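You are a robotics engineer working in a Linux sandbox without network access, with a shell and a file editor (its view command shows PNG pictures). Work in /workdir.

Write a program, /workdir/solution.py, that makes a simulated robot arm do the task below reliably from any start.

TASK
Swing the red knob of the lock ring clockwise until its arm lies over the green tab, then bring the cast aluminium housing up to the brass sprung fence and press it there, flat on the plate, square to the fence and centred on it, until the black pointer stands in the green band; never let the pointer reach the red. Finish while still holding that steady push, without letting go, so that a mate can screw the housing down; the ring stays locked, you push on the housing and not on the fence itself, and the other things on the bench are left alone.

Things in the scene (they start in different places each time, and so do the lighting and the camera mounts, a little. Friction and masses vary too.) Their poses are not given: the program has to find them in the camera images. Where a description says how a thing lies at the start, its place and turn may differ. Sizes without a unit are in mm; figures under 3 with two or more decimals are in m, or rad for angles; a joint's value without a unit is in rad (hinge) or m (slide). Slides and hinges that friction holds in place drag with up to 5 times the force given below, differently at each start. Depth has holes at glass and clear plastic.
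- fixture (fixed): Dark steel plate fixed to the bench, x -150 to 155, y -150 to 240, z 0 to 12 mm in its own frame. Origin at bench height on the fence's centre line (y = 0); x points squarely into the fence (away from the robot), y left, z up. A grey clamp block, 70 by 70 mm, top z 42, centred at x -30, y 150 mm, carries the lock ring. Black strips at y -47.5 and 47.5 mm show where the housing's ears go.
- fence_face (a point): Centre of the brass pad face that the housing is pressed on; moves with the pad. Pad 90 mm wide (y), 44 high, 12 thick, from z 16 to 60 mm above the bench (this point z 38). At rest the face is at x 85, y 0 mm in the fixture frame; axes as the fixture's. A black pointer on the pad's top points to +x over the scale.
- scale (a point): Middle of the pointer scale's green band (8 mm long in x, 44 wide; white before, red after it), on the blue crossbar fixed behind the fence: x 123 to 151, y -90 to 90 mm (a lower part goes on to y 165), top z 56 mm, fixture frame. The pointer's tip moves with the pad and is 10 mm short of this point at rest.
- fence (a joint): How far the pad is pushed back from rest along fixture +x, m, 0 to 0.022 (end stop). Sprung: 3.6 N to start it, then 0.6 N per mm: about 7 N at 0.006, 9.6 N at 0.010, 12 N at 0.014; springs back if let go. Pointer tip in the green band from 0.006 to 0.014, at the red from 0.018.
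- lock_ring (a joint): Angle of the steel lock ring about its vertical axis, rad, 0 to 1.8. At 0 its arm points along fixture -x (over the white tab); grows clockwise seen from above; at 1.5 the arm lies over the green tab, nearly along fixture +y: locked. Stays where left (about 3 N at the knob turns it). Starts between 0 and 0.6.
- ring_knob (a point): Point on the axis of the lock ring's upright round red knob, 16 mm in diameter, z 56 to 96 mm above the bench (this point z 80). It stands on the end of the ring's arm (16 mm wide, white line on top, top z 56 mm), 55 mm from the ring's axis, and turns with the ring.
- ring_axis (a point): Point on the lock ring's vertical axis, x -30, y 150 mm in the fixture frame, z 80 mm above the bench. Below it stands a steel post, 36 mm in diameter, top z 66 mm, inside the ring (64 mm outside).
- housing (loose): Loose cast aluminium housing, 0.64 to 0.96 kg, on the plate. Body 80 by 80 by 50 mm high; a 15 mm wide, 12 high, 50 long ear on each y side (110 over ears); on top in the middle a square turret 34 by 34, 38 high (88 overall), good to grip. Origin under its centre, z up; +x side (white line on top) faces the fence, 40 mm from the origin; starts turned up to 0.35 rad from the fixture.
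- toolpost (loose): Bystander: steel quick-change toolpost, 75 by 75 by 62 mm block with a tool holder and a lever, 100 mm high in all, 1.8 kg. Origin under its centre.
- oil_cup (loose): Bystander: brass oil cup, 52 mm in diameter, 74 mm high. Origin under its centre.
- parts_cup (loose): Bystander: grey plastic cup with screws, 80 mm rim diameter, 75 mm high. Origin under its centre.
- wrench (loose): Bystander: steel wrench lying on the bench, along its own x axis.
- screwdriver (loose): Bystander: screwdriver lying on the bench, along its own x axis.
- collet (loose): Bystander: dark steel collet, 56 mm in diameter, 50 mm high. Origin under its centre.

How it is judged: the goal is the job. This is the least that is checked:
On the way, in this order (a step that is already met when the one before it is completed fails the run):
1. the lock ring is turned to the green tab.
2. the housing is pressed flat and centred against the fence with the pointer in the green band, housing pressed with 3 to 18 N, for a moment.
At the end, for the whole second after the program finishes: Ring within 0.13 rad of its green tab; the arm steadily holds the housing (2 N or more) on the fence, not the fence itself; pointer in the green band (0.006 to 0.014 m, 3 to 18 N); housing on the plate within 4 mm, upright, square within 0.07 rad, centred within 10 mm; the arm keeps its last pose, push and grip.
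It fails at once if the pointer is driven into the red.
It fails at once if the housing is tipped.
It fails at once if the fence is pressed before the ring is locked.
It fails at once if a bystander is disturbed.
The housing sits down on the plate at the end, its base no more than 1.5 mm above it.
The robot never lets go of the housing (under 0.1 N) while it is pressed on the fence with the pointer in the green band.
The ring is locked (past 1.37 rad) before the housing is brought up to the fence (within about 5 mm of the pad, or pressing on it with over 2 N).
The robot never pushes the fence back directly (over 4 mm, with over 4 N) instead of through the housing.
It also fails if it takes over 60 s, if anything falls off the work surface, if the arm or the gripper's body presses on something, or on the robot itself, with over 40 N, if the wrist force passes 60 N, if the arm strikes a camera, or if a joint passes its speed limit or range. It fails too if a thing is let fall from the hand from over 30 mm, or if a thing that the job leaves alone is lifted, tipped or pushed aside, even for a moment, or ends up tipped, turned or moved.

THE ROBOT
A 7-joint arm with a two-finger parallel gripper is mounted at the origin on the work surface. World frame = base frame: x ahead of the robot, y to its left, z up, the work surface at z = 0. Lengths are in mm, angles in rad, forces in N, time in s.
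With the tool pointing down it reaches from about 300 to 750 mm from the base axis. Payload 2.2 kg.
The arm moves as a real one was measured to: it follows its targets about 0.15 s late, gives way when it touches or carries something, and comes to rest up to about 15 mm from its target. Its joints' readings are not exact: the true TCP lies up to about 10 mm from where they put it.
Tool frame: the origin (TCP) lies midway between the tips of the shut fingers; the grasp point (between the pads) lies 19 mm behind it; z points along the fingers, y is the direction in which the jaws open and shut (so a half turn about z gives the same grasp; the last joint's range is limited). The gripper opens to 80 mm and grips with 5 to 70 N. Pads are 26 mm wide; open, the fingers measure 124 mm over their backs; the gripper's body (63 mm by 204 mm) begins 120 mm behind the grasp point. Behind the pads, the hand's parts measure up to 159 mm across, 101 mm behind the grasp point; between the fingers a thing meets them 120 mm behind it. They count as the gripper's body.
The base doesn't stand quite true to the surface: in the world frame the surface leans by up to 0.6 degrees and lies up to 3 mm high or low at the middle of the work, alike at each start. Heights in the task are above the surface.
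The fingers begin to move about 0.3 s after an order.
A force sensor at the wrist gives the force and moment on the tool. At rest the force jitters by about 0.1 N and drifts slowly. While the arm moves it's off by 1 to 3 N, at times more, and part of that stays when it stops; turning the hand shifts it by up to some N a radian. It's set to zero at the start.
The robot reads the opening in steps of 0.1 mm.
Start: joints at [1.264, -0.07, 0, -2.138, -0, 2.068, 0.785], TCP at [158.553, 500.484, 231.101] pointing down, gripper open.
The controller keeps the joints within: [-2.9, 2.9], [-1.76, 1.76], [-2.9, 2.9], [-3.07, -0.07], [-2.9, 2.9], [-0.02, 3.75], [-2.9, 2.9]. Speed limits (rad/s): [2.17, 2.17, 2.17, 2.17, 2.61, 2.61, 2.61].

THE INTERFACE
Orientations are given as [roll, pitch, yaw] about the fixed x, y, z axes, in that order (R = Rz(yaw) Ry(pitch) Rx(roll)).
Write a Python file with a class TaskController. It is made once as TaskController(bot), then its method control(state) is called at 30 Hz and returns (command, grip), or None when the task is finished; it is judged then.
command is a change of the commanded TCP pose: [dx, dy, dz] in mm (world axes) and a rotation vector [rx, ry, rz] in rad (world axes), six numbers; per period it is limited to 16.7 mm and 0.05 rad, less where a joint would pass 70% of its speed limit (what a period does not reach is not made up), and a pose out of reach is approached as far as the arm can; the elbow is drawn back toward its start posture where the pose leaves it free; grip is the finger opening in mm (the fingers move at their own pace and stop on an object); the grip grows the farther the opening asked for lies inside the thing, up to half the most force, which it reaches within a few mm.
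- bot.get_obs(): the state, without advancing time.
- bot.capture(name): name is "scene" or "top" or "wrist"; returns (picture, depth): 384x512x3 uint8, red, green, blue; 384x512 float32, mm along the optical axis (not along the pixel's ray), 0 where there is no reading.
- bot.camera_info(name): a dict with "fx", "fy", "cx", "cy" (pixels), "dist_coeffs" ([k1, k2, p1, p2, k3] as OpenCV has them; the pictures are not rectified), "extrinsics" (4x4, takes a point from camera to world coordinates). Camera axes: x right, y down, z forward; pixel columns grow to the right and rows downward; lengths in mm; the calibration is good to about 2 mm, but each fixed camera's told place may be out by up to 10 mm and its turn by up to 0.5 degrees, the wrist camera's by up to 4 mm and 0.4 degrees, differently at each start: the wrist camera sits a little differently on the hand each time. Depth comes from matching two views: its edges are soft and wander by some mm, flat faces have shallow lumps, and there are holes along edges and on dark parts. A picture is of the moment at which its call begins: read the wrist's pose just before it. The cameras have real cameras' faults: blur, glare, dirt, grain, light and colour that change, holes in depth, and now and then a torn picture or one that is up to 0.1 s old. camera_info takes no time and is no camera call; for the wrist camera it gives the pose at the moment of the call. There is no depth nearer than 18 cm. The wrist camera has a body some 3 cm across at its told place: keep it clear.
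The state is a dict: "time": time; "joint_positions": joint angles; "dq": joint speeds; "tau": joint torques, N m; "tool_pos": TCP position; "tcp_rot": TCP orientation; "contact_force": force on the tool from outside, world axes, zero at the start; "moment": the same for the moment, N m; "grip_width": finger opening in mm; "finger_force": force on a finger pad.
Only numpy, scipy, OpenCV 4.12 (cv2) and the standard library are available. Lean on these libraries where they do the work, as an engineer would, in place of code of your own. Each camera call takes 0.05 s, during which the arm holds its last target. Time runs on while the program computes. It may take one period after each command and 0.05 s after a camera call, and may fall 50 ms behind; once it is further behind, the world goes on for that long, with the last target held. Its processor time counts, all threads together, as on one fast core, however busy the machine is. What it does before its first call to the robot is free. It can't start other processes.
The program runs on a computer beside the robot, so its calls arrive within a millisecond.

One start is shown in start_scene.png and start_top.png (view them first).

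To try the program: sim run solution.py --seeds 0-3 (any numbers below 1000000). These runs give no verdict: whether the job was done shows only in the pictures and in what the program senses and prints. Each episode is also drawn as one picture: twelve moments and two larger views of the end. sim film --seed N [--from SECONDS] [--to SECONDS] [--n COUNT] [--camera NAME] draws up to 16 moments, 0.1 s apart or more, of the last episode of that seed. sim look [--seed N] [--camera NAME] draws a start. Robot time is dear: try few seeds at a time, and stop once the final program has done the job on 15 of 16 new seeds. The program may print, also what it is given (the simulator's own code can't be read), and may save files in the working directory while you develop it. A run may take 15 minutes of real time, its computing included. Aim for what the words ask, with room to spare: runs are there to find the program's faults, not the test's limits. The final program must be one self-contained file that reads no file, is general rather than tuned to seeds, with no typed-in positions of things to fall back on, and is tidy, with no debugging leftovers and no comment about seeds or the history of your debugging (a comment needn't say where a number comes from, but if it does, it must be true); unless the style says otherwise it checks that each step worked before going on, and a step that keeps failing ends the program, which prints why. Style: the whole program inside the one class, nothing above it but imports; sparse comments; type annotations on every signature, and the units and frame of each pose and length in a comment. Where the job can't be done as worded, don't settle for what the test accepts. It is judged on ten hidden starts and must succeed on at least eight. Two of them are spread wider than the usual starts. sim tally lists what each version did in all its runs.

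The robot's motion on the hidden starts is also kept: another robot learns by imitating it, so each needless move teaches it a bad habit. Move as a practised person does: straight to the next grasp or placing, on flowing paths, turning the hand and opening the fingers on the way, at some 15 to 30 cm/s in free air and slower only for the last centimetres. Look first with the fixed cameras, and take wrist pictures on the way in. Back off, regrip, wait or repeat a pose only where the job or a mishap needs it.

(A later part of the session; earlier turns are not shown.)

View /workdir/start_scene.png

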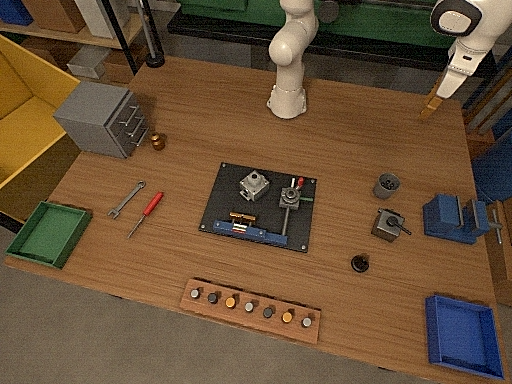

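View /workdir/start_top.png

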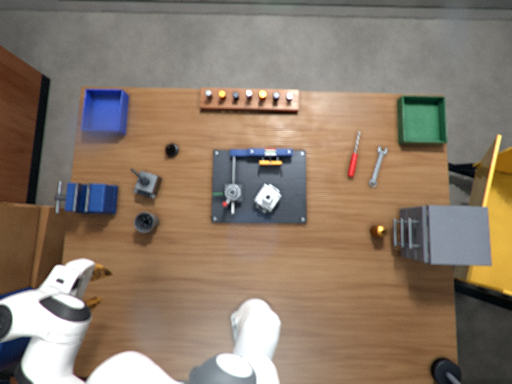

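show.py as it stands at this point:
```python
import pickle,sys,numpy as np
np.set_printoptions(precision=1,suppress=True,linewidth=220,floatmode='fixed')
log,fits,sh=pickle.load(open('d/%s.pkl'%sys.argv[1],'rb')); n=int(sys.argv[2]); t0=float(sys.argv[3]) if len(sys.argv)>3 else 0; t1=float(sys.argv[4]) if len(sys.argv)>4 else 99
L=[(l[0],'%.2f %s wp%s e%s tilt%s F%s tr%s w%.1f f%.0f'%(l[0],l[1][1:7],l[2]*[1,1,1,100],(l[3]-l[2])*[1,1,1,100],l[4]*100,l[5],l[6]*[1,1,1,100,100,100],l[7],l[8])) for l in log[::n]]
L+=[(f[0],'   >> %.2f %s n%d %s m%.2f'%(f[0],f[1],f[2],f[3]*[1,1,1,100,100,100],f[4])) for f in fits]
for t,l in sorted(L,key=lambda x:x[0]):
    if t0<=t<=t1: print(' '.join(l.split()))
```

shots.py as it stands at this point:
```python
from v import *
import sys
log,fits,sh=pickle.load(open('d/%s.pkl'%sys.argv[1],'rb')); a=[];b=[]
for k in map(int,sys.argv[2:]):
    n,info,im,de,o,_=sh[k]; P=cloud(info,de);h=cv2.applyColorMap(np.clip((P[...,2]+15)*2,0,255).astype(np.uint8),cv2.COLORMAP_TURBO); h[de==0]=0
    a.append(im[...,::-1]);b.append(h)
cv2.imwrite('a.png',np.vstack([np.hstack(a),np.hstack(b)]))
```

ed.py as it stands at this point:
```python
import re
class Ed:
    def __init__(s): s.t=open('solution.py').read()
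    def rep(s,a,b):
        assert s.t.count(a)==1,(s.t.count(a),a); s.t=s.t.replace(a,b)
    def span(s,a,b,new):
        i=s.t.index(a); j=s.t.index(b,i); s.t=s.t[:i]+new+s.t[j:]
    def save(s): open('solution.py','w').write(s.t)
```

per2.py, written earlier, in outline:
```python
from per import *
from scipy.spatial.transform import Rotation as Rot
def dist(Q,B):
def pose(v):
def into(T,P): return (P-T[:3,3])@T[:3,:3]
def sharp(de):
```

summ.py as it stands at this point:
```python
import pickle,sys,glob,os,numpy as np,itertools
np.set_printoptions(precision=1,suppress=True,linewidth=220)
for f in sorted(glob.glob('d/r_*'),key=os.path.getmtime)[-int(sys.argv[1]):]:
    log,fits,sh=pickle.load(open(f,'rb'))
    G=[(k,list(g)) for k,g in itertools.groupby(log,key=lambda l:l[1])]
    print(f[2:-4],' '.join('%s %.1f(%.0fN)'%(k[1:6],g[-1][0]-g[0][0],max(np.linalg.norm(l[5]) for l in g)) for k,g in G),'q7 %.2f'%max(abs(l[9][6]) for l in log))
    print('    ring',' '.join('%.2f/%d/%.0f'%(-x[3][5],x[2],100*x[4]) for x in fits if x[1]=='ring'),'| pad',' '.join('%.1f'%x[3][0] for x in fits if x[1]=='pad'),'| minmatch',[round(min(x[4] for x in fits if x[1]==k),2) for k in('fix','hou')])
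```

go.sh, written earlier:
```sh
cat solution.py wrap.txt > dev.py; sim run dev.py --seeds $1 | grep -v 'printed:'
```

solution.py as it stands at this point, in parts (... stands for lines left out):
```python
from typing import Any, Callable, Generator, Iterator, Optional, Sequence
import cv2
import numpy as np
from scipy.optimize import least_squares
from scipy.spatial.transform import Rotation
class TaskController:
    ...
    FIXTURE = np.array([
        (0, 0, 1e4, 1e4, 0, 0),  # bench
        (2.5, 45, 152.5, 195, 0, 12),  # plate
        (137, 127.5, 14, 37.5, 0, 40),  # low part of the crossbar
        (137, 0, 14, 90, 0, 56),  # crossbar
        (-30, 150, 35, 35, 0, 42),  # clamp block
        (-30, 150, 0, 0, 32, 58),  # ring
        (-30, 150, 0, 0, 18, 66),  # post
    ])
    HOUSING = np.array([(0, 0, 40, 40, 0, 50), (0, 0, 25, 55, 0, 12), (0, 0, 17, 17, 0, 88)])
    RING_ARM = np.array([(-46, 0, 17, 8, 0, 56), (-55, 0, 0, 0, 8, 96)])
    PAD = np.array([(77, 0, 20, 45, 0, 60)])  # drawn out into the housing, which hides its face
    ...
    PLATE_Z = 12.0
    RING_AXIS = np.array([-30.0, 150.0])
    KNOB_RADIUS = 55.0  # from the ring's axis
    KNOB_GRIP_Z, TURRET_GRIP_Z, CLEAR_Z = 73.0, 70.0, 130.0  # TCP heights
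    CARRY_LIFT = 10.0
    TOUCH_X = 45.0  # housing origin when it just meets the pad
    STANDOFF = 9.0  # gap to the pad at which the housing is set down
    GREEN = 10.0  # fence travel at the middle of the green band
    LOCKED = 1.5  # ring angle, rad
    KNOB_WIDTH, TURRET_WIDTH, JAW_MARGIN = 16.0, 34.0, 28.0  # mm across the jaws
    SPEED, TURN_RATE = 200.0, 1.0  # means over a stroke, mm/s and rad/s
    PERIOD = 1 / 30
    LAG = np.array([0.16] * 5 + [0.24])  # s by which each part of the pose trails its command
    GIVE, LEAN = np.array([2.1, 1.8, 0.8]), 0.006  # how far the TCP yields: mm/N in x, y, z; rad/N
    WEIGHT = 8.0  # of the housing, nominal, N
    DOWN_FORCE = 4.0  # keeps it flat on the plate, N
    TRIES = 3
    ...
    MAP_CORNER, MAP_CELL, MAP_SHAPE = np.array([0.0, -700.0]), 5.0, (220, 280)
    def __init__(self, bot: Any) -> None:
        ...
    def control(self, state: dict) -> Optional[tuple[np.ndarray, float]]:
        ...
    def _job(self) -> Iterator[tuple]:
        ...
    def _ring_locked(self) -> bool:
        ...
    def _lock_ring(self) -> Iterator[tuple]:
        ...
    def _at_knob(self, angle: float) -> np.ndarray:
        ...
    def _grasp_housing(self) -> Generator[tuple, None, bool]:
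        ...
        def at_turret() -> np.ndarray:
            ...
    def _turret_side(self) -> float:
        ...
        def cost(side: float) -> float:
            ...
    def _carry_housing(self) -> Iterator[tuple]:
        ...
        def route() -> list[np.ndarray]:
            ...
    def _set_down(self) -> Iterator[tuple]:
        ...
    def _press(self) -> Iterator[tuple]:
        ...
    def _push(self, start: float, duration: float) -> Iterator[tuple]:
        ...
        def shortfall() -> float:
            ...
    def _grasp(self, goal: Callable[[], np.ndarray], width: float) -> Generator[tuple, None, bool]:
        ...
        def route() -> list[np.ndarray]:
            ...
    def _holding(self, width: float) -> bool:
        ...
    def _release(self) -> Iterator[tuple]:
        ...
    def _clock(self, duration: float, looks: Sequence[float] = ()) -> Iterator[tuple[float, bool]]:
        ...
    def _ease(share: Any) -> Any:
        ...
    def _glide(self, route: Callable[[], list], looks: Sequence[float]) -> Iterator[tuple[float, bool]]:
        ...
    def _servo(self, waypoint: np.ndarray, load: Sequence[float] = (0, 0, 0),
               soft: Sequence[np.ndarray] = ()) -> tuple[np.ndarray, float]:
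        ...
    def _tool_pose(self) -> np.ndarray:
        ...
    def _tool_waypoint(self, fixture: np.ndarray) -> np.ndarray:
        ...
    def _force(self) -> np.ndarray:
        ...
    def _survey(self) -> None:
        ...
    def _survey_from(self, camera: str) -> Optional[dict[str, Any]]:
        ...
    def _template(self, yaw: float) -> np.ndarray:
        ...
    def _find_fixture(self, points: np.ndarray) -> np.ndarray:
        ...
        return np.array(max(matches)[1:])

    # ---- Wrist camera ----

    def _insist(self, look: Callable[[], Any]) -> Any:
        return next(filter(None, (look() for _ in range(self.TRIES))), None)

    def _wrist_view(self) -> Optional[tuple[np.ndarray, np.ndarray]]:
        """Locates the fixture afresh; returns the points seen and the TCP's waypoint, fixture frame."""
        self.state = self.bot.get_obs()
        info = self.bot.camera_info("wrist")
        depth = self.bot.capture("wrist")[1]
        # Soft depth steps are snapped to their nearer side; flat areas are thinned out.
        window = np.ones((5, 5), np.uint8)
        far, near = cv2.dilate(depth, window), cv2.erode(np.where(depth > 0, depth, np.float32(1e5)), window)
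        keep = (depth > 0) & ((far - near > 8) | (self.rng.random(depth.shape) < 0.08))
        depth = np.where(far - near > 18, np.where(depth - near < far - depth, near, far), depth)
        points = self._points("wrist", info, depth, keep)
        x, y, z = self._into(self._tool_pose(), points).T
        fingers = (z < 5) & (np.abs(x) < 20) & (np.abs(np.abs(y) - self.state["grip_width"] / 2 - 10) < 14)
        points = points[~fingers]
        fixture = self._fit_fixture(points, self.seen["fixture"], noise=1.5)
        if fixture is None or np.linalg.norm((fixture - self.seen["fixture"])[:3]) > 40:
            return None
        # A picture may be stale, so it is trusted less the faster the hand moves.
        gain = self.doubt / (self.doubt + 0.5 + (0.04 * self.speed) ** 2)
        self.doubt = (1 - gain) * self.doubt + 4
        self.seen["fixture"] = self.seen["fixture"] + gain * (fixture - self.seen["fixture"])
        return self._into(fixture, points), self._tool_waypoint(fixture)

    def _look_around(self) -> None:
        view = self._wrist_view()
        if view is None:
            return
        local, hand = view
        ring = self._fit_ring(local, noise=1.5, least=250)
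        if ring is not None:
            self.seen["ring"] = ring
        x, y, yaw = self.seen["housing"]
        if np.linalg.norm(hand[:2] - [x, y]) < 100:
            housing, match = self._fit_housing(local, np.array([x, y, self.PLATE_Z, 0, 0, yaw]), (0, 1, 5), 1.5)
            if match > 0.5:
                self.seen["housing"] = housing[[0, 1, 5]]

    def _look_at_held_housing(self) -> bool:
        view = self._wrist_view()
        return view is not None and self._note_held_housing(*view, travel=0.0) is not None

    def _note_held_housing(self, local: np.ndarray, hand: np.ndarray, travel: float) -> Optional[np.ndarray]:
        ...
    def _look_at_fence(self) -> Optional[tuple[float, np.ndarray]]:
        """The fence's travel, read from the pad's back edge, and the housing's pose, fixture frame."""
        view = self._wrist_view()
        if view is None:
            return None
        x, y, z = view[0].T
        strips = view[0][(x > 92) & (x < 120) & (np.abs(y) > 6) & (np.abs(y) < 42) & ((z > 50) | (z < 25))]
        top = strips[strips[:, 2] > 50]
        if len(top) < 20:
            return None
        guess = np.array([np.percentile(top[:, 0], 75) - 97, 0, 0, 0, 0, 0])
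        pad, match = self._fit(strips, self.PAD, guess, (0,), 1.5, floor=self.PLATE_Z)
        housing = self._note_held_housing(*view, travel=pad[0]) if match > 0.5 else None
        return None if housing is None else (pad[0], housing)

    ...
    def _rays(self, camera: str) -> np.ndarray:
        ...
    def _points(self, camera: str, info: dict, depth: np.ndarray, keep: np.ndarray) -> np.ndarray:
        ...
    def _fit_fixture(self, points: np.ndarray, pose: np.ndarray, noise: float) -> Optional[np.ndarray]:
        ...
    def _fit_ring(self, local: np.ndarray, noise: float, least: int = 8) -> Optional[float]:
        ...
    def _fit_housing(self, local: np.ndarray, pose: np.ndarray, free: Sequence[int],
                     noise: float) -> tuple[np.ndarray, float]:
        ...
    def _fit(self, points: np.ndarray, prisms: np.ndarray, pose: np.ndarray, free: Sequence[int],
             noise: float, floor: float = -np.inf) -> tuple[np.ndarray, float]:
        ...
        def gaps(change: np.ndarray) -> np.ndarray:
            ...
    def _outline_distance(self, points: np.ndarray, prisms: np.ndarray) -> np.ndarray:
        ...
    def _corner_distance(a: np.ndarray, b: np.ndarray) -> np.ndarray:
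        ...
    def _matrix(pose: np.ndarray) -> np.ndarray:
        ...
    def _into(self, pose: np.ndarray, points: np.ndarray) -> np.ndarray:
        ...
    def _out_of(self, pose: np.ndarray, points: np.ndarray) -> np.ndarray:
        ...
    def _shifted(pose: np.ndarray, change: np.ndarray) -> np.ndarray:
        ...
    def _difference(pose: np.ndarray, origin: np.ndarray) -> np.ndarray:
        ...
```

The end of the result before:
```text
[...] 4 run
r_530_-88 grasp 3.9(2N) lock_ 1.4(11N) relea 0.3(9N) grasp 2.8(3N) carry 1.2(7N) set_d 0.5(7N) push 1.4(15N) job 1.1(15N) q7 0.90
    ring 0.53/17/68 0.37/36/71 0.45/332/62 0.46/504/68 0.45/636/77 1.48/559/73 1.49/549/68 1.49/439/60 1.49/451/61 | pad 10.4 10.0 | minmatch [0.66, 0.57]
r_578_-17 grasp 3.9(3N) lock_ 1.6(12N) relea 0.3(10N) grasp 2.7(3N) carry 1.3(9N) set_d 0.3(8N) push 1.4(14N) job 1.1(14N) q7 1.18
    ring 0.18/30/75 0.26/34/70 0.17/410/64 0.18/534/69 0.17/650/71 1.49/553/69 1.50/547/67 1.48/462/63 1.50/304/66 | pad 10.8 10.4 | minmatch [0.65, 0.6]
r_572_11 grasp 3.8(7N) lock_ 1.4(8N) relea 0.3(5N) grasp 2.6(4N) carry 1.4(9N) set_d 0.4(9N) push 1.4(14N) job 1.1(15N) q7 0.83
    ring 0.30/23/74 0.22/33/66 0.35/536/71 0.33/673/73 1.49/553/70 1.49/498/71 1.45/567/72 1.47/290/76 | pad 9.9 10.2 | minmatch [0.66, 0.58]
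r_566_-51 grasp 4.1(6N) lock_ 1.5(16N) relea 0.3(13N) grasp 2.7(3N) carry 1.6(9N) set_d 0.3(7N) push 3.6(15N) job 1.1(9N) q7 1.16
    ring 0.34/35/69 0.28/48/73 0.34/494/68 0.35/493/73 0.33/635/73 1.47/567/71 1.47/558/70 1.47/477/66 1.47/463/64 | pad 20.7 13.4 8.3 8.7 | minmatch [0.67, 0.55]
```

```bash
cd /workdir; python3 show.py r_566_-51 3 8.3 13.5; python3 shots.py r_566_-51 11 12 13 14
```

View /workdir/a.png

```text
8.39 grasp wp[-43.3 14.7 70.0 40.1] e[-2.0 -1.6 -1.0 -1.2] tilt[-0.4 -1.3] F[-0.4 -0.5 0.5] tr[ 4.0 1.2 1.8 0.8 -1.3 -0.0] w62.0 f0
8.49 grasp wp[-43.3 14.6 70.0 40.1] e[-0.5 -1.8 -0.5 -1.1] tilt[-0.1 -0.9] F[-0.3 -0.4 1.0] tr[ 4.4 1.9 2.7 1.2 -1.4 0.2] w58.6 f0
8.59 grasp wp[-43.2 14.6 70.0 40.1] e[ 0.5 -0.9 0.2 -0.8] tilt[ 0.0 -0.5] F[-0.2 -0.3 0.8] tr[ 4.5 2.4 3.0 1.3 -1.5 0.4] w49.5 f0
8.69 grasp wp[-43.2 14.6 70.0 40.1] e[ 0.5 0.3 0.3 -0.5] tilt[ 0.0 -0.2] F[-0.5 -0.3 0.7] tr[ 4.3 2.6 3.0 1.5 -1.5 0.6] w39.7 f0
8.79 carry_ wp[-43.2 14.6 70.2 40.1] e[ 0.5 0.7 0.1 -0.4] tilt[ 0.0 -0.1] F[-1.0 0.3 2.1] tr[ 4.1 2.4 2.9 1.5 -1.5 0.6] w32.0 f35
8.89 carry_ wp[-43.2 14.6 72.3 40.1] e[ 0.5 0.7 -2.0 -0.3] tilt[-0.0 0.0] F[-0.6 -0.0 0.6] tr[ 3.8 2.2 3.0 1.5 -1.5 0.7] w32.0 f35
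8.99 carry_ wp[-43.2 14.6 75.8 40.1] e[ 0.6 0.7 -5.4 -0.3] tilt[0.0 0.1] F[-0.0 -0.1 -3.8] tr[ 3.5 2.0 3.3 1.5 -1.5 0.8] w32.0 f35
9.09 carry_ wp[-42.6 14.5 78.9 41.1] e[ 0.2 0.7 -8.1 -1.3] tilt[0.1 0.2] F[-0.9 -0.5 -7.2] tr[ 3.2 1.9 4.1 1.4 -1.4 0.9] w32.0 f35
9.19 carry_ wp[-39.9 14.0 79.7 45.1] e[-1.7 1.4 -7.4 -5.3] tilt[0.3 0.4] F[-0.6 -0.8 -7.7] tr[ 2.8 1.7 5.5 1.3 -1.3 1.0] w32.0 f35
9.29 carry_ wp[-35.3 13.2 79.4 51.8] e[ -4.4 3.0 -3.4 -10.7] tilt[1.0 0.7] F[-0.6 -0.2 -7.6] tr[ 2.4 1.2 6.4 1.1 -1.0 1.1] w32.0 f35
9.39 carry_ wp[-29.1 12.0 78.9 61.0] e[ -7.8 4.2 1.2 -16.2] tilt[1.6 1.0] F[-1.4 -0.2 -6.2] tr[ 2.0 0.5 6.1 0.9 -0.5 1.0] w32.0 f35
9.49 carry_ wp[-21.5 10.6 78.4 72.2] e[-12.4 4.0 4.5 -21.3] tilt[1.6 1.1] F[-1.5 -0.0 -6.5] tr[ 2.1 -0.2 5.0 0.7 -0.0 1.0] w32.0 f35
9.59 carry_ wp[-13.0 9.0 77.7 84.8] e[-17.0 3.1 6.6 -25.4] tilt[1.4 1.1] F[-0.4 -0.2 -5.9] tr[ 2.7 -0.6 3.6 0.4 0.3 0.9] w32.0 f35
9.69 carry_ wp[-4.0 7.4 77.0 98.1] e[-18.9 2.6 6.5 -28.3] tilt[1.3 1.0] F[-0.9 -0.3 -6.6] tr[ 3.4 -0.9 2.3 0.2 0.5 0.8] w32.0 f35
9.79 carry_ wp[ 5.0 5.7 76.3 111.4] e[-18.4 3.0 4.5 -29.7] tilt[1.2 0.8] F[-1.7 0.3 -6.7] tr[ 3.8 -1.0 1.4 0.1 0.7 0.8] w32.0 f35
9.89 carry_ wp[ 13.6 4.1 75.7 124.0] e[-16.6 3.7 2.0 -29.6] tilt[1.1 0.8] F[-1.9 0.1 -7.6] tr[ 3.9 -1.2 1.0 -0.0 0.8 0.7] w32.0 f35
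9.99 carry_ wp[ 21.3 2.7 75.1 135.3] e[-14.3 3.8 0.1 -28.1] tilt[0.9 0.7] F[-2.2 1.6 -8.1] tr[ 3.7 -1.3 1.0 -0.1 0.9 0.6] w32.0 f35
10.09 carry_ wp[ 27.6 1.5 74.6 144.7] e[-11.7 3.3 -0.7 -25.1] tilt[0.7 0.6] F[-0.5 0.5 -7.1] tr[ 3.4 -1.5 1.1 -0.2 1.0 0.5] w32.0 f35
10.19 carry_ wp[ 32.3 0.7 74.3 151.7] e[ -8.9 2.4 -0.6 -20.8] tilt[0.6 0.5] F[-1.7 1.2 -6.8] tr[ 3.0 -1.5 1.3 -0.3 1.1 0.5] w32.0 f35
10.29 carry_ wp[ 35.2 0.2 74.1 155.9] e[ -6.2 2.1 -0.3 -15.5] tilt[0.5 0.6] F[-1.1 -0.2 -6.7] tr[ 2.7 -1.4 1.5 -0.4 1.2 0.5] w32.0 f35
>> 10.29 fix n18690 [566.8 -61.9 3.0 -1.0 -2.3 -24.9] m0.72
>> 10.29 hou n3277 [ 27.3 3.3 16.7 0.0 0.0 -16.7] m0.69
10.44 set_do wp[ 36.2 0.7 73.3 157.1] e[-2.4 1.5 0.2 -7.3] tilt[0.3 0.7] F[-1.6 1.0 -7.0] tr[ 1.8 -1.3 1.7 -0.5 1.3 0.4] w32.0 f35
10.54 set_do wp[ 36.3 1.0 71.5 157.1] e[-1.5 1.3 1.5 -4.0] tilt[0.1 0.5] F[-1.0 0.3 -6.7] tr[ 1.3 -1.4 1.9 -0.6 1.3 0.2] w32.0 f35
10.64 set_do wp[ 36.4 1.2 69.7 157.1] e[-1.6 1.2 2.4 -2.6] tilt[-0.0 0.2] F[-1.3 -0.1 -6.8] tr[ 1.2 -1.7 2.0 -0.7 1.3 0.0] w32.0 f35
10.74 set_do wp[ 36.4 1.2 67.9 157.1] e[-2.3 1.0 2.7 -2.2] tilt[-0.2 0.0] F[-1.4 0.2 -6.7] tr[ 1.5 -2.0 2.0 -0.7 1.2 -0.2] w32.0 f35
>> 10.78 fix n17209 [567.1 -62.3 3.0 -1.0 -2.3 -24.8] m0.73
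>> 10.78 hou n3157 [32.1 1.7 12.4 0.0 0.0 -2.3] m0.69
10.89 push wp[ 37.3 1.3 67.9 157.1] e[-3.1 1.1 2.2 -2.2] tilt[-0.2 0.1] F[-1.8 0.4 -4.2] tr[ 2.1 -2.4 1.0 -0.7 1.1 -0.2] w32.0 f35
10.99 push wp[ 38.8 1.4 67.9 157.1] e[-4.3 1.1 1.9 -2.2] tilt[-0.2 0.1] F[-3.3 0.6 2.0] tr[ 2.7 -2.8 0.4 -0.7 1.0 -0.0] w32.0 f35
11.09 push wp[ 40.6 1.5 67.9 157.1] e[-4.8 1.0 1.9 -2.1] tilt[-0.1 0.1] F[-3.6 0.3 4.1] tr[ 3.4 -3.2 0.4 -0.8 1.0 0.3] w32.0 f35
11.19 push wp[ 42.8 1.5 67.9 157.1] e[-4.5 0.6 1.8 -1.7] tilt[0.2 0.1] F[-4.1 0.7 4.4] tr[ 3.8 -3.5 0.5 -0.8 1.0 0.7] w32.0 f35
11.29 push wp[ 45.2 1.5 67.9 157.1] e[-3.7 0.4 1.8 -1.3] tilt[0.5 0.1] F[-4.0 0.1 5.1] tr[ 4.0 -3.6 0.7 -0.8 1.1 1.0] w32.0 f35
11.39 push wp[ 47.7 1.5 67.9 157.1] e[-3.1 0.1 1.8 -1.0] tilt[0.6 0.1] F[-3.8 0.3 5.1] tr[ 3.8 -3.6 0.8 -0.8 1.3 1.3] w32.0 f35
11.49 push wp[ 50.1 1.5 67.9 157.1] e[-3.8 -0.1 1.8 -0.5] tilt[ 0.4 -0.0] F[-8.2 0.4 6.4] tr[ 3.5 -3.5 1.1 -0.7 1.4 1.4] w32.0 f35
11.59 push wp[ 52.2 1.5 67.9 157.1] e[-4.4 -0.1 1.8 -0.4] tilt[ 0.4 -0.1] F[-9.3 0.2 6.4] tr[ 3.7 -3.4 1.4 -0.7 1.5 1.5] w32.0 f35
11.69 push wp[ 54.0 1.5 67.9 157.1] e[-3.7 -0.1 1.9 -0.4] tilt[ 0.6 -0.1] F[-10.5 -0.3 7.1] tr[ 3.8 -3.4 1.8 -0.6 1.6 1.6] w32.0 f35
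11.79 push wp[ 55.2 1.5 67.9 157.1] e[-2.5 -0.1 1.9 -0.3] tilt[ 0.6 -0.1] F[-11.6 0.1 6.5] tr[ 3.9 -3.3 2.2 -0.5 1.8 1.7] w32.0 f35
11.89 push wp[ 55.9 1.5 67.9 157.1] e[-1.1 -0.2 1.9 -0.3] tilt[ 0.6 -0.1] F[-12.2 -0.1 6.7] tr[ 3.7 -3.2 2.5 -0.4 2.0 1.7] w32.0 f35
11.99 push wp[ 55.9 1.5 67.9 157.1] e[ 0.3 -0.2 1.8 -0.3] tilt[ 0.5 -0.1] F[-13.1 0.3 7.0] tr[ 3.7 -3.2 2.5 -0.4 2.0 1.7] w32.0 f35
12.09 push wp[ 55.9 1.5 67.9 157.1] e[ 0.8 -0.2 1.8 -0.2] tilt[ 0.4 -0.2] F[-13.2 0.4 7.1] tr[ 3.7 -3.2 2.5 -0.4 2.0 1.7] w32.1 f35
12.19 push wp[ 55.9 1.5 67.9 157.1] e[ 0.8 -0.2 1.8 -0.2] tilt[ 0.3 -0.2] F[-13.4 0.2 6.8] tr[ 3.7 -3.2 2.5 -0.4 2.0 1.7] w32.1 f35
>> 12.22 fix n16473 [567.3 -62.4 2.7 -1.2 -2.4 -24.9] m0.73
>> 12.22 pad n259 [20.7 0.0 0.0 0.0 0.0 0.0] m0.64
>> 12.22 hou n3031 [65.7 0.4 11.8 0.0 0.0 -0.1] m0.55
>> 12.28 fix n16590 [567.2 -62.5 2.6 -1.2 -2.4 -25.0] m0.73
>> 12.28 pad n246 [13.4 0.0 0.0 0.0 0.0 0.0] m0.68
>> 12.28 hou n2927 [58.4 0.4 12.2 0.0 0.0 -0.1] m0.66
12.39 push wp[ 54.7 1.4 67.9 157.1] e[ 1.9 0.1 2.0 -0.1] tilt[ 0.3 -0.1] F[-13.2 0.3 6.9] tr[ 3.6 -3.2 2.9 -0.4 2.0 1.7] w32.1 f35
12.49 push wp[ 53.8 1.3 67.9 157.1] e[ 2.8 0.3 2.1 -0.1] tilt[ 0.3 -0.0] F[-13.4 0.2 7.1] tr[ 3.2 -3.1 3.3 -0.4 2.0 1.8] w32.1 f35
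12.59 push wp[ 53.4 1.3 67.9 157.1] e[ 3.1 0.3 2.1 -0.1] tilt[ 0.3 -0.0] F[-13.5 0.2 6.8] tr[ 2.5 -2.9 3.7 -0.4 2.1 1.8] w32.1 f35
12.69 push wp[ 53.2 1.3 67.9 157.1] e[ 3.3 0.4 2.1 -0.1] tilt[ 0.2 -0.0] F[-13.4 0.2 6.9] tr[ 1.7 -2.8 4.1 -0.3 2.2 1.8] w32.1 f35
12.79 push wp[ 53.2 1.3 67.9 157.1] e[ 3.3 0.4 2.1 -0.1] tilt[ 0.2 -0.0] F[-13.1 0.3 6.9] tr[ 0.6 -2.7 4.4 -0.3 2.3 1.8] w32.0 f35
12.89 push wp[ 53.1 1.3 67.9 157.1] e[ 3.3 0.4 2.1 -0.0] tilt[ 0.2 -0.0] F[-12.9 0.2 6.7] tr[-0.4 -2.5 4.8 -0.3 2.3 1.8] w32.0 f35
12.99 push wp[ 53.1 1.2 67.9 157.1] e[ 3.3 0.4 2.1 -0.0] tilt[ 0.2 -0.0] F[-12.5 0.3 6.6] tr[-1.6 -2.3 5.1 -0.3 2.4 1.9] w32.0 f35
13.09 push wp[ 53.1 1.2 67.9 157.1] e[ 3.3 0.4 2.1 -0.1] tilt[ 0.2 -0.0] F[-12.4 0.4 6.3] tr[-2.7 -2.2 5.4 -0.2 2.5 1.9] w32.0 f35
13.19 push wp[ 53.1 1.2 67.9 157.1] e[ 3.3 0.4 2.1 -0.0] tilt[ 0.2 -0.0] F[-12.0 0.5 6.2] tr[-3.9 -2.0 5.7 -0.2 2.6 1.9] w32.0 f35
13.29 push wp[ 53.1 1.2 67.9 157.1] e[ 3.3 0.4 2.1 -0.0] tilt[ 0.2 -0.0] F[-12.0 0.4 6.7] tr[-5.0 -1.9 6.0 -0.2 2.6 1.9] w32.0 f35
13.39 push wp[ 53.1 1.2 67.9 157.1] e[ 3.3 0.4 2.1 -0.0] tilt[ 0.2 -0.0] F[-11.6 0.4 7.1] tr[-6.2 -1.7 6.4 -0.2 2.7 1.9] w32.0 f35
13.49 push wp[ 53.1 1.2 67.9 157.1] e[ 3.2 0.4 2.0 -0.0] tilt[ 0.2 -0.0] F[-11.2 0.5 6.6] tr[-7.3 -1.5 6.8 -0.2 2.8 2.0] w32.0 f35
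```

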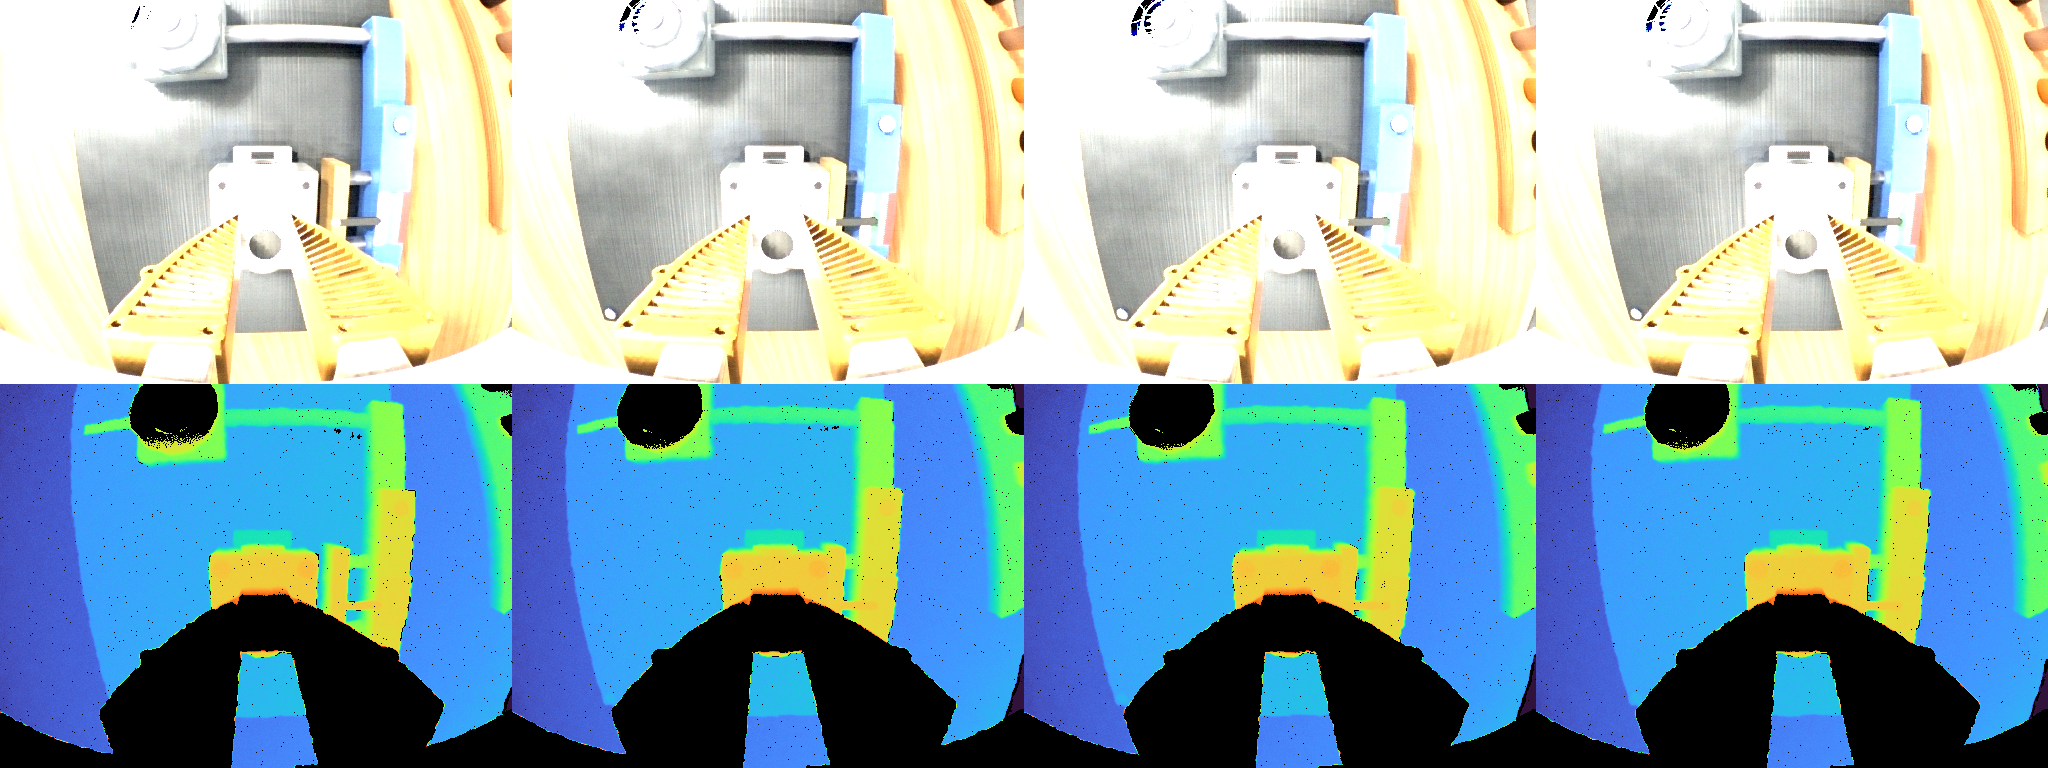

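```bash
cd /workdir; python3 - <<'E'
from ed import Ed
e=Ed()
e.rep('''Optional[tuple[np.ndarray, np.ndarray]]:
        """Locates the fixture afresh; returns the points seen and the TCP's waypoint, fixture frame."""''','''Optional[tuple[np.ndarray, np.ndarray, np.ndarray]]:
        """Locates the fixture afresh; returns, in its frame, the points, the hand and the camera."""''')
e.rep("        return self._into(fixture, points), self._tool_waypoint(fixture)\n",'''        camera = self._into(fixture, np.asarray(info["extrinsics"])[:3, 3])
        return self._into(fixture, points), self._tool_waypoint(fixture), camera
''')
e.rep("local, hand = view","local, hand, _ = view")
e.rep("(*view, travel=0.0)","(*view[:2], travel=0.0)")
e.span("        x, y, z = view[0].T","        return None if housing is None",'''        local, hand, camera = view
        # A ray that passes the pad's top level shows free space there as well as where it ends.
        pad_z, pad_back = self.PAD[0, 5], self.PAD[0, 0] + self.PAD[0, 2]
        crossing = camera + (local - camera) * (pad_z - camera[2]) / (local[:, 2:] - camera[2])
        x, y = crossing[:, 0], np.abs(crossing[:, 1])
        beside_pointer = (x > 92) & (x < 119) & (y > 6) & (y < 42)
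        top, free = beside_pointer & (local[:, 2] > 52), beside_pointer & (local[:, 2] < 46)
        if min(top.sum(), free.sum()) < 15:
            return None
        gap = np.c_[np.minimum(x, local[:, 0])[free], y[free], np.full(free.sum(), self.PLATE_Z)]
        guess = np.array([np.percentile(x[top], 75) - pad_back, 0, 0, 0, 0, 0])
        pad, match = self._fit(np.r_[local[top], gap], self.PAD, guess, (0,), 1.5, floor=self.PLATE_Z)
        housing = self._note_held_housing(local, hand, travel=pad[0]) if match > 0.5 else None
''')
e.save()
E
cat > replay.py <<'E'
import pickle,sys,numpy as np,cv2
from solution import TaskController as T
from per2 import proj
np.set_printoptions(precision=1,suppress=True,linewidth=220)
class B:
    def get_obs(s): return s.s[4]
    def camera_info(s,n): return s.s[1]
    def capture(s,n): return s.s[2],s.s[3]
tiles=[]
for name in sys.argv[1:]:
    log,fits,sh=pickle.load(open('d/%s.pkl'%name,'rb')); b=B(); b.s=sh[-1]; t=T(b)
    ks=[f[5] for f in fits if f[1]=='pad']
    for k in [ks[0]-1,ks[0],ks[-1]]:
        b.s=sh[k]; F=[f[3] for f in fits if f[1]=='fix' and f[5]==k][0]; out=[]
        t._note_held_housing=lambda l,h,travel:h
        for _ in range(3):
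            t.seen={'fixture':F}; r=t._look_at_fence(); out.append(r[0] if r else np.nan)
        print(name,k,np.array(out),'hand x %.1f'%r[1][0])
        g=np.mgrid[155:75:-.25,30:-30:-.25].reshape(2,-1).T
        uv=proj(b.s[1],t._out_of(F,np.c_[g,np.full(len(g),60.)])).reshape(320,240,2).astype(np.float32)
        o=cv2.remap(b.s[2][...,::-1].copy(),uv,None,cv2.INTER_CUBIC); y=int(round((155-97-out[0])*4)); cv2.line(o,(0,y),(70,y),(255,0,255)); cv2.putText(o,'%.1f'%out[0],(0,310),0,.7,(255,0,255),2); tiles.append(o)
cv2.imwrite('a.png',np.vstack([np.hstack(tiles[i:i+6]) for i in range(0,len(tiles),6)]))
E
python3 replay.py r_566_-51 r_572_11 r_578_-17 r_530_-88
```

View /workdir/a.png

```text
r_566_-51 11 [-0.6 -0.5 -0.5] hand x 33.2
r_566_-51 12 [10.4 10.3 10.2] hand x 56.5
r_566_-51 15 [8.  7.9 8. ] hand x 53.9
r_572_11 11 [0.5 0.4 0.5] hand x 32.5
r_572_11 12 [9.6 9.6 9.7] hand x 56.7
r_572_11 13 [ 9.9 10.   9.9] hand x 56.9
r_578_-17 11 [0.4 0.4 0.2] hand x 35.6
r_578_-17 12 [10.4 10.5 10.5] hand x 57.6
r_578_-17 13 [10.1 10.2 10.2] hand x 57.3
r_530_-88 11 [0.4 0.3 0.6] hand x 36.0
r_530_-88 12 [10.1 10.  10.2] hand x 56.7
r_530_-88 13 [10.2 10.4 10.2] hand x 56.8
```

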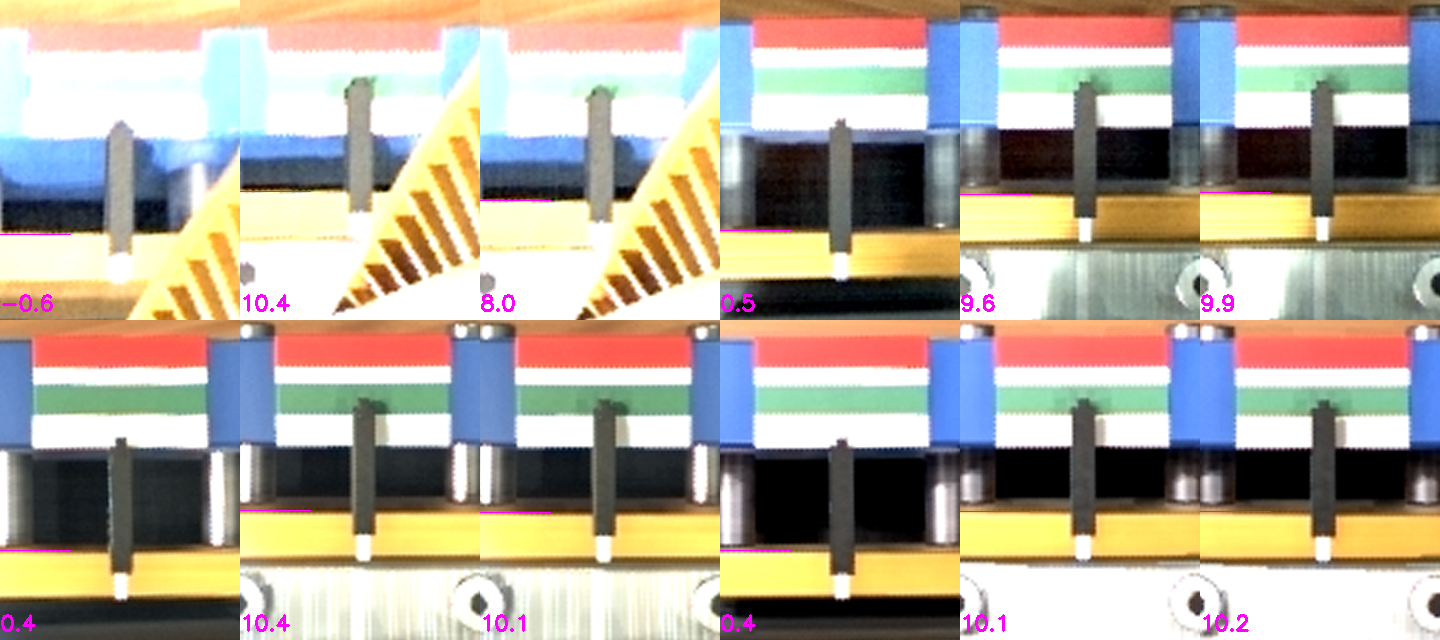

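```bash
cd /workdir; sh go.sh 4-11; python3 summ.py 8
```

```text
seed 4: ran (14.95 s, 0.25 s of it while the program computed)
  peaks (forces smoothed over 0.04 s; joint_speed as a share of its limit): {'wrist_N': 14.94, 'joint_speed': 0.47}
    Holding: ring at 1.49 rad, fence back 10.4 mm
    r_600_-61 T 12.5 after: ('10.5', array([55.54,  0.72, 12.27,  0.  ,  0.  , -0.22])) F [-12.96  -0.1    8.27] seat [46.86  0.76 69.57  1.57] h0 [-79.55 -37.77  -1.28]
seed 5: ran (15.34 s, 0.28 s of it while the program computed)
  peaks (forces smoothed over 0.04 s; joint_speed as a share of its limit): {'wrist_N': 15.95, 'joint_speed': 0.56}
    Holding: ring at 1.45 rad, fence back 11.2 mm
    r_541_-18 T 12.9 after: ('11.1', array([56.1 ,  0.24, 12.19,  0.  ,  0.  ,  0.35])) F [-13.3   -3.07   9.09] seat [44.75 -0.26 70.85 -1.57] h0 [-32.16 -57.94   1.51]
seed 6: ran (13.99 s, 0.36 s of it while the program computed)
  peaks (forces smoothed over 0.04 s; joint_speed as a share of its limit): {'wrist_N': 15.1, 'joint_speed': 0.45}
    Holding: ring at 1.50 rad, fence back 10.7 mm
    r_539_31 T 11.5 after: ('10.6', array([55.65, -1.15, 11.82,  0.  ,  0.  , -0.11])) F [-12.55  -0.39   8.72] seat [45.59 -0.32 69.89  0.  ] h0 [ -2.2  -34.96  -0.  ]
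seed 7: ran (14.17 s, 0.47 s of it while the program computed)
  peaks (forces smoothed over 0.04 s; joint_speed as a share of its limit): {'wrist_N': 13.89, 'joint_speed': 0.44}
    Holding: ring at 1.58 rad, fence back 10.4 mm
    r_537_131 T 11.7 after: ('10.2', array([55.21, -0.87, 12.05,  0.  ,  0.  , -0.3 ])) F [-11.35  -1.56   7.95] seat [45.58 -2.58 70.32  0.  ] h0 [-81.76 -75.15  -0.88]
seed 8: ran (14.19 s, 0.26 s of it while the program computed)
  peaks (forces smoothed over 0.04 s; joint_speed as a share of its limit): {'wrist_N': 16.66, 'joint_speed': 0.52}
    Holding: ring at 1.45 rad, fence back 10.3 mm
    r_545_54 T 11.7 after: ('10.2', array([55.2 , -0.36, 11.85,  0.  ,  0.  , -0.04])) F [-12.23  -0.85   8.26] seat [45.56 -2.85 69.63  0.  ] h0 [-48.67   2.81  -0.35]
seed 9: ran (14.54 s, 0.31 s of it while the program computed)
  peaks (forces smoothed over 0.04 s; joint_speed as a share of its limit): {'wrist_N': 14.05, 'joint_speed': 0.54}
    Holding: ring at 1.49 rad, fence back 10.8 mm
    r_593_-34 T 12.1 after: ('11.1', array([56.13, -0.59, 11.77,  0.  ,  0.  ,  0.37])) F [-11.38  -0.01   8.59] seat [45.22  0.08 70.92  0.  ] h0 [-28.87  23.02  -0.68]
seed 10: ran (14.97 s, 0.3 s of it while the program computed)
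  peaks (forces smoothed over 0.04 s; joint_speed as a share of its limit): {'wrist_N': 13.55, 'joint_speed': 0.5}
    Holding: ring at 1.40 rad, fence back 10.3 mm
    r_606_-98 T 12.5 after: ('10.1', array([55.1 , -0.75, 11.58,  0.  ,  0.  ,  0.68])) F [-11.13   0.27   8.34] seat [46.01 -3.9  71.34  0.  ] h0 [-82.98  25.68  -0.62]
seed 11: ran (13.82 s, 0.32 s of it while the program computed)
  peaks (forces smoothed over 0.04 s; joint_speed as a share of its limit): {'wrist_N': 17.59, 'joint_speed': 0.44}
    Holding: ring at 1.55 rad, fence back 9.9 mm
    r_541_68 T 11.3 after: ('9.8', array([54.82, -0.2 , 11.93,  0.  ,  0.  , -0.17])) F [-12.03  -0.89   7.92] seat [44.65 -0.81 73.08  0.  ] h0 [  8.18 -48.17  -0.02]
seed 4 drawn, picture: /workdir/pics/film_57_4.png
seed 5 drawn, picture: /workdir/pics/film_57_5.png
seed 6 drawn, picture: /workdir/pics/film_57_6.png
seed 7 drawn, picture: /workdir/pics/film_57_7.png
seed 8 drawn, picture: /workdir/pics/film_57_8.png
seed 9 drawn, picture: /workdir/pics/film_57_9.png
seed 10 drawn, picture: /workdir/pics/film_57_10.png
seed 11 drawn, picture: /workdir/pics/film_57_11.png
8 run
r_539_31 grasp 3.6(4N) lock_ 1.4(9N) relea 0.3(7N) grasp 2.8(4N) carry 1.2(8N) set_d 0.5(8N) push 1.4(15N) job 1.1(16N) q7 1.17
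    ring 0.43/32/73 0.39/41/68 0.42/522/70 0.42/525/71 0.42/618/77 1.49/525/72 1.50/517/63 1.50/405/59 1.50/474/60 | pad 10.7 10.6 | minmatch [0.65, 0.58]
r_600_-61 grasp 4.2(6N) lock_ 1.3(11N) relea 0.3(10N) grasp 2.8(4N) carry 1.7(8N) set_d 0.5(7N) push 1.4(15N) job 1.1(15N) q7 1.09
    ring 0.54/31/68 0.51/54/76 0.54/483/63 0.54/512/68 0.53/669/72 1.47/554/67 1.47/489/65 1.49/447/63 | pad 10.4 10.5 | minmatch [0.65, 0.61]
r_541_-18 grasp 3.8(5N) lock_ 1.9(15N) relea 0.3(12N) grasp 2.8(5N) carry 1.9(8N) set_d 0.3(7N) push 1.4(16N) job 1.1(17N) q7 2.41
    ring 0.03/23/66 0.04/46/70 0.05/513/71 0.03/684/73 1.44/594/71 1.45/511/61 1.46/430/54 1.45/352/57 | pad 11.2 11.1 | minmatch [0.67, 0.59]
r_537_131 grasp 3.5(7N) lock_ 1.3(15N) relea 0.3(14N) grasp 2.9(4N) carry 1.5(10N) set_d 0.5(8N) push 1.4(14N) job 1.1(14N) q7 1.99
    ring 0.50/25/70 0.50/50/73 0.50/446/62 0.49/516/65 0.48/669/72 1.46/562/70 1.58/257/63 | pad 10.4 10.2 | minmatch [0.66, 0.6]
r_545_54 grasp 3.5(5N) lock_ 1.8(16N) relea 0.3(15N) grasp 2.7(5N) carry 1.3(8N) set_d 0.5(7N) push 1.4(15N) job 1.1(15N) q7 1.11
    ring 0.10/21/70 0.10/41/69 0.08/528/68 0.07/671/72 1.45/615/71 1.46/549/67 1.45/493/61 1.45/501/63 | pad 10.3 10.2 | minmatch [0.67, 0.6]
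r_541_68 grasp 3.6(4N) lock_ 1.3(18N) relea 0.3(17N) grasp 2.8(4N) carry 1.1(7N) set_d 0.3(6N) push 1.5(15N) job 1.1(15N) q7 1.40
    ring 0.51/28/78 0.57/43/75 0.59/460/63 0.59/464/72 0.57/646/73 1.54/549/70 1.55/502/67 1.55/435/53 1.55/420/58 | pad 9.9 9.8 | minmatch [0.65, 0.58]
r_593_-34 grasp 4.0(9N) lock_ 1.8(13N) relea 0.3(10N) grasp 2.6(3N) carry 1.2(7N) set_d 0.4(7N) push 1.4(14N) job 1.1(14N) q7 1.25
    ring 0.05/21/74 -0.01/43/71 0.02/269/53 0.03/535/72 0.02/645/75 1.49/546/72 | pad 10.8 11.1 | minmatch [0.66, 0.57]
r_606_-98 grasp 4.3(7N) lock_ 1.6(11N) relea 0.3(10N) grasp 2.7(3N) carry 1.4(7N) set_d 0.5(7N) push 1.4(14N) job 1.1(14N) q7 1.45
    ring 0.38/22/76 0.24/47/71 0.26/391/64 0.27/507/73 0.27/671/74 1.41/526/75 1.45/557/64 1.41/489/57 1.40/472/56 | pad 10.3 10.1 | minmatch [0.65, 0.58]
```

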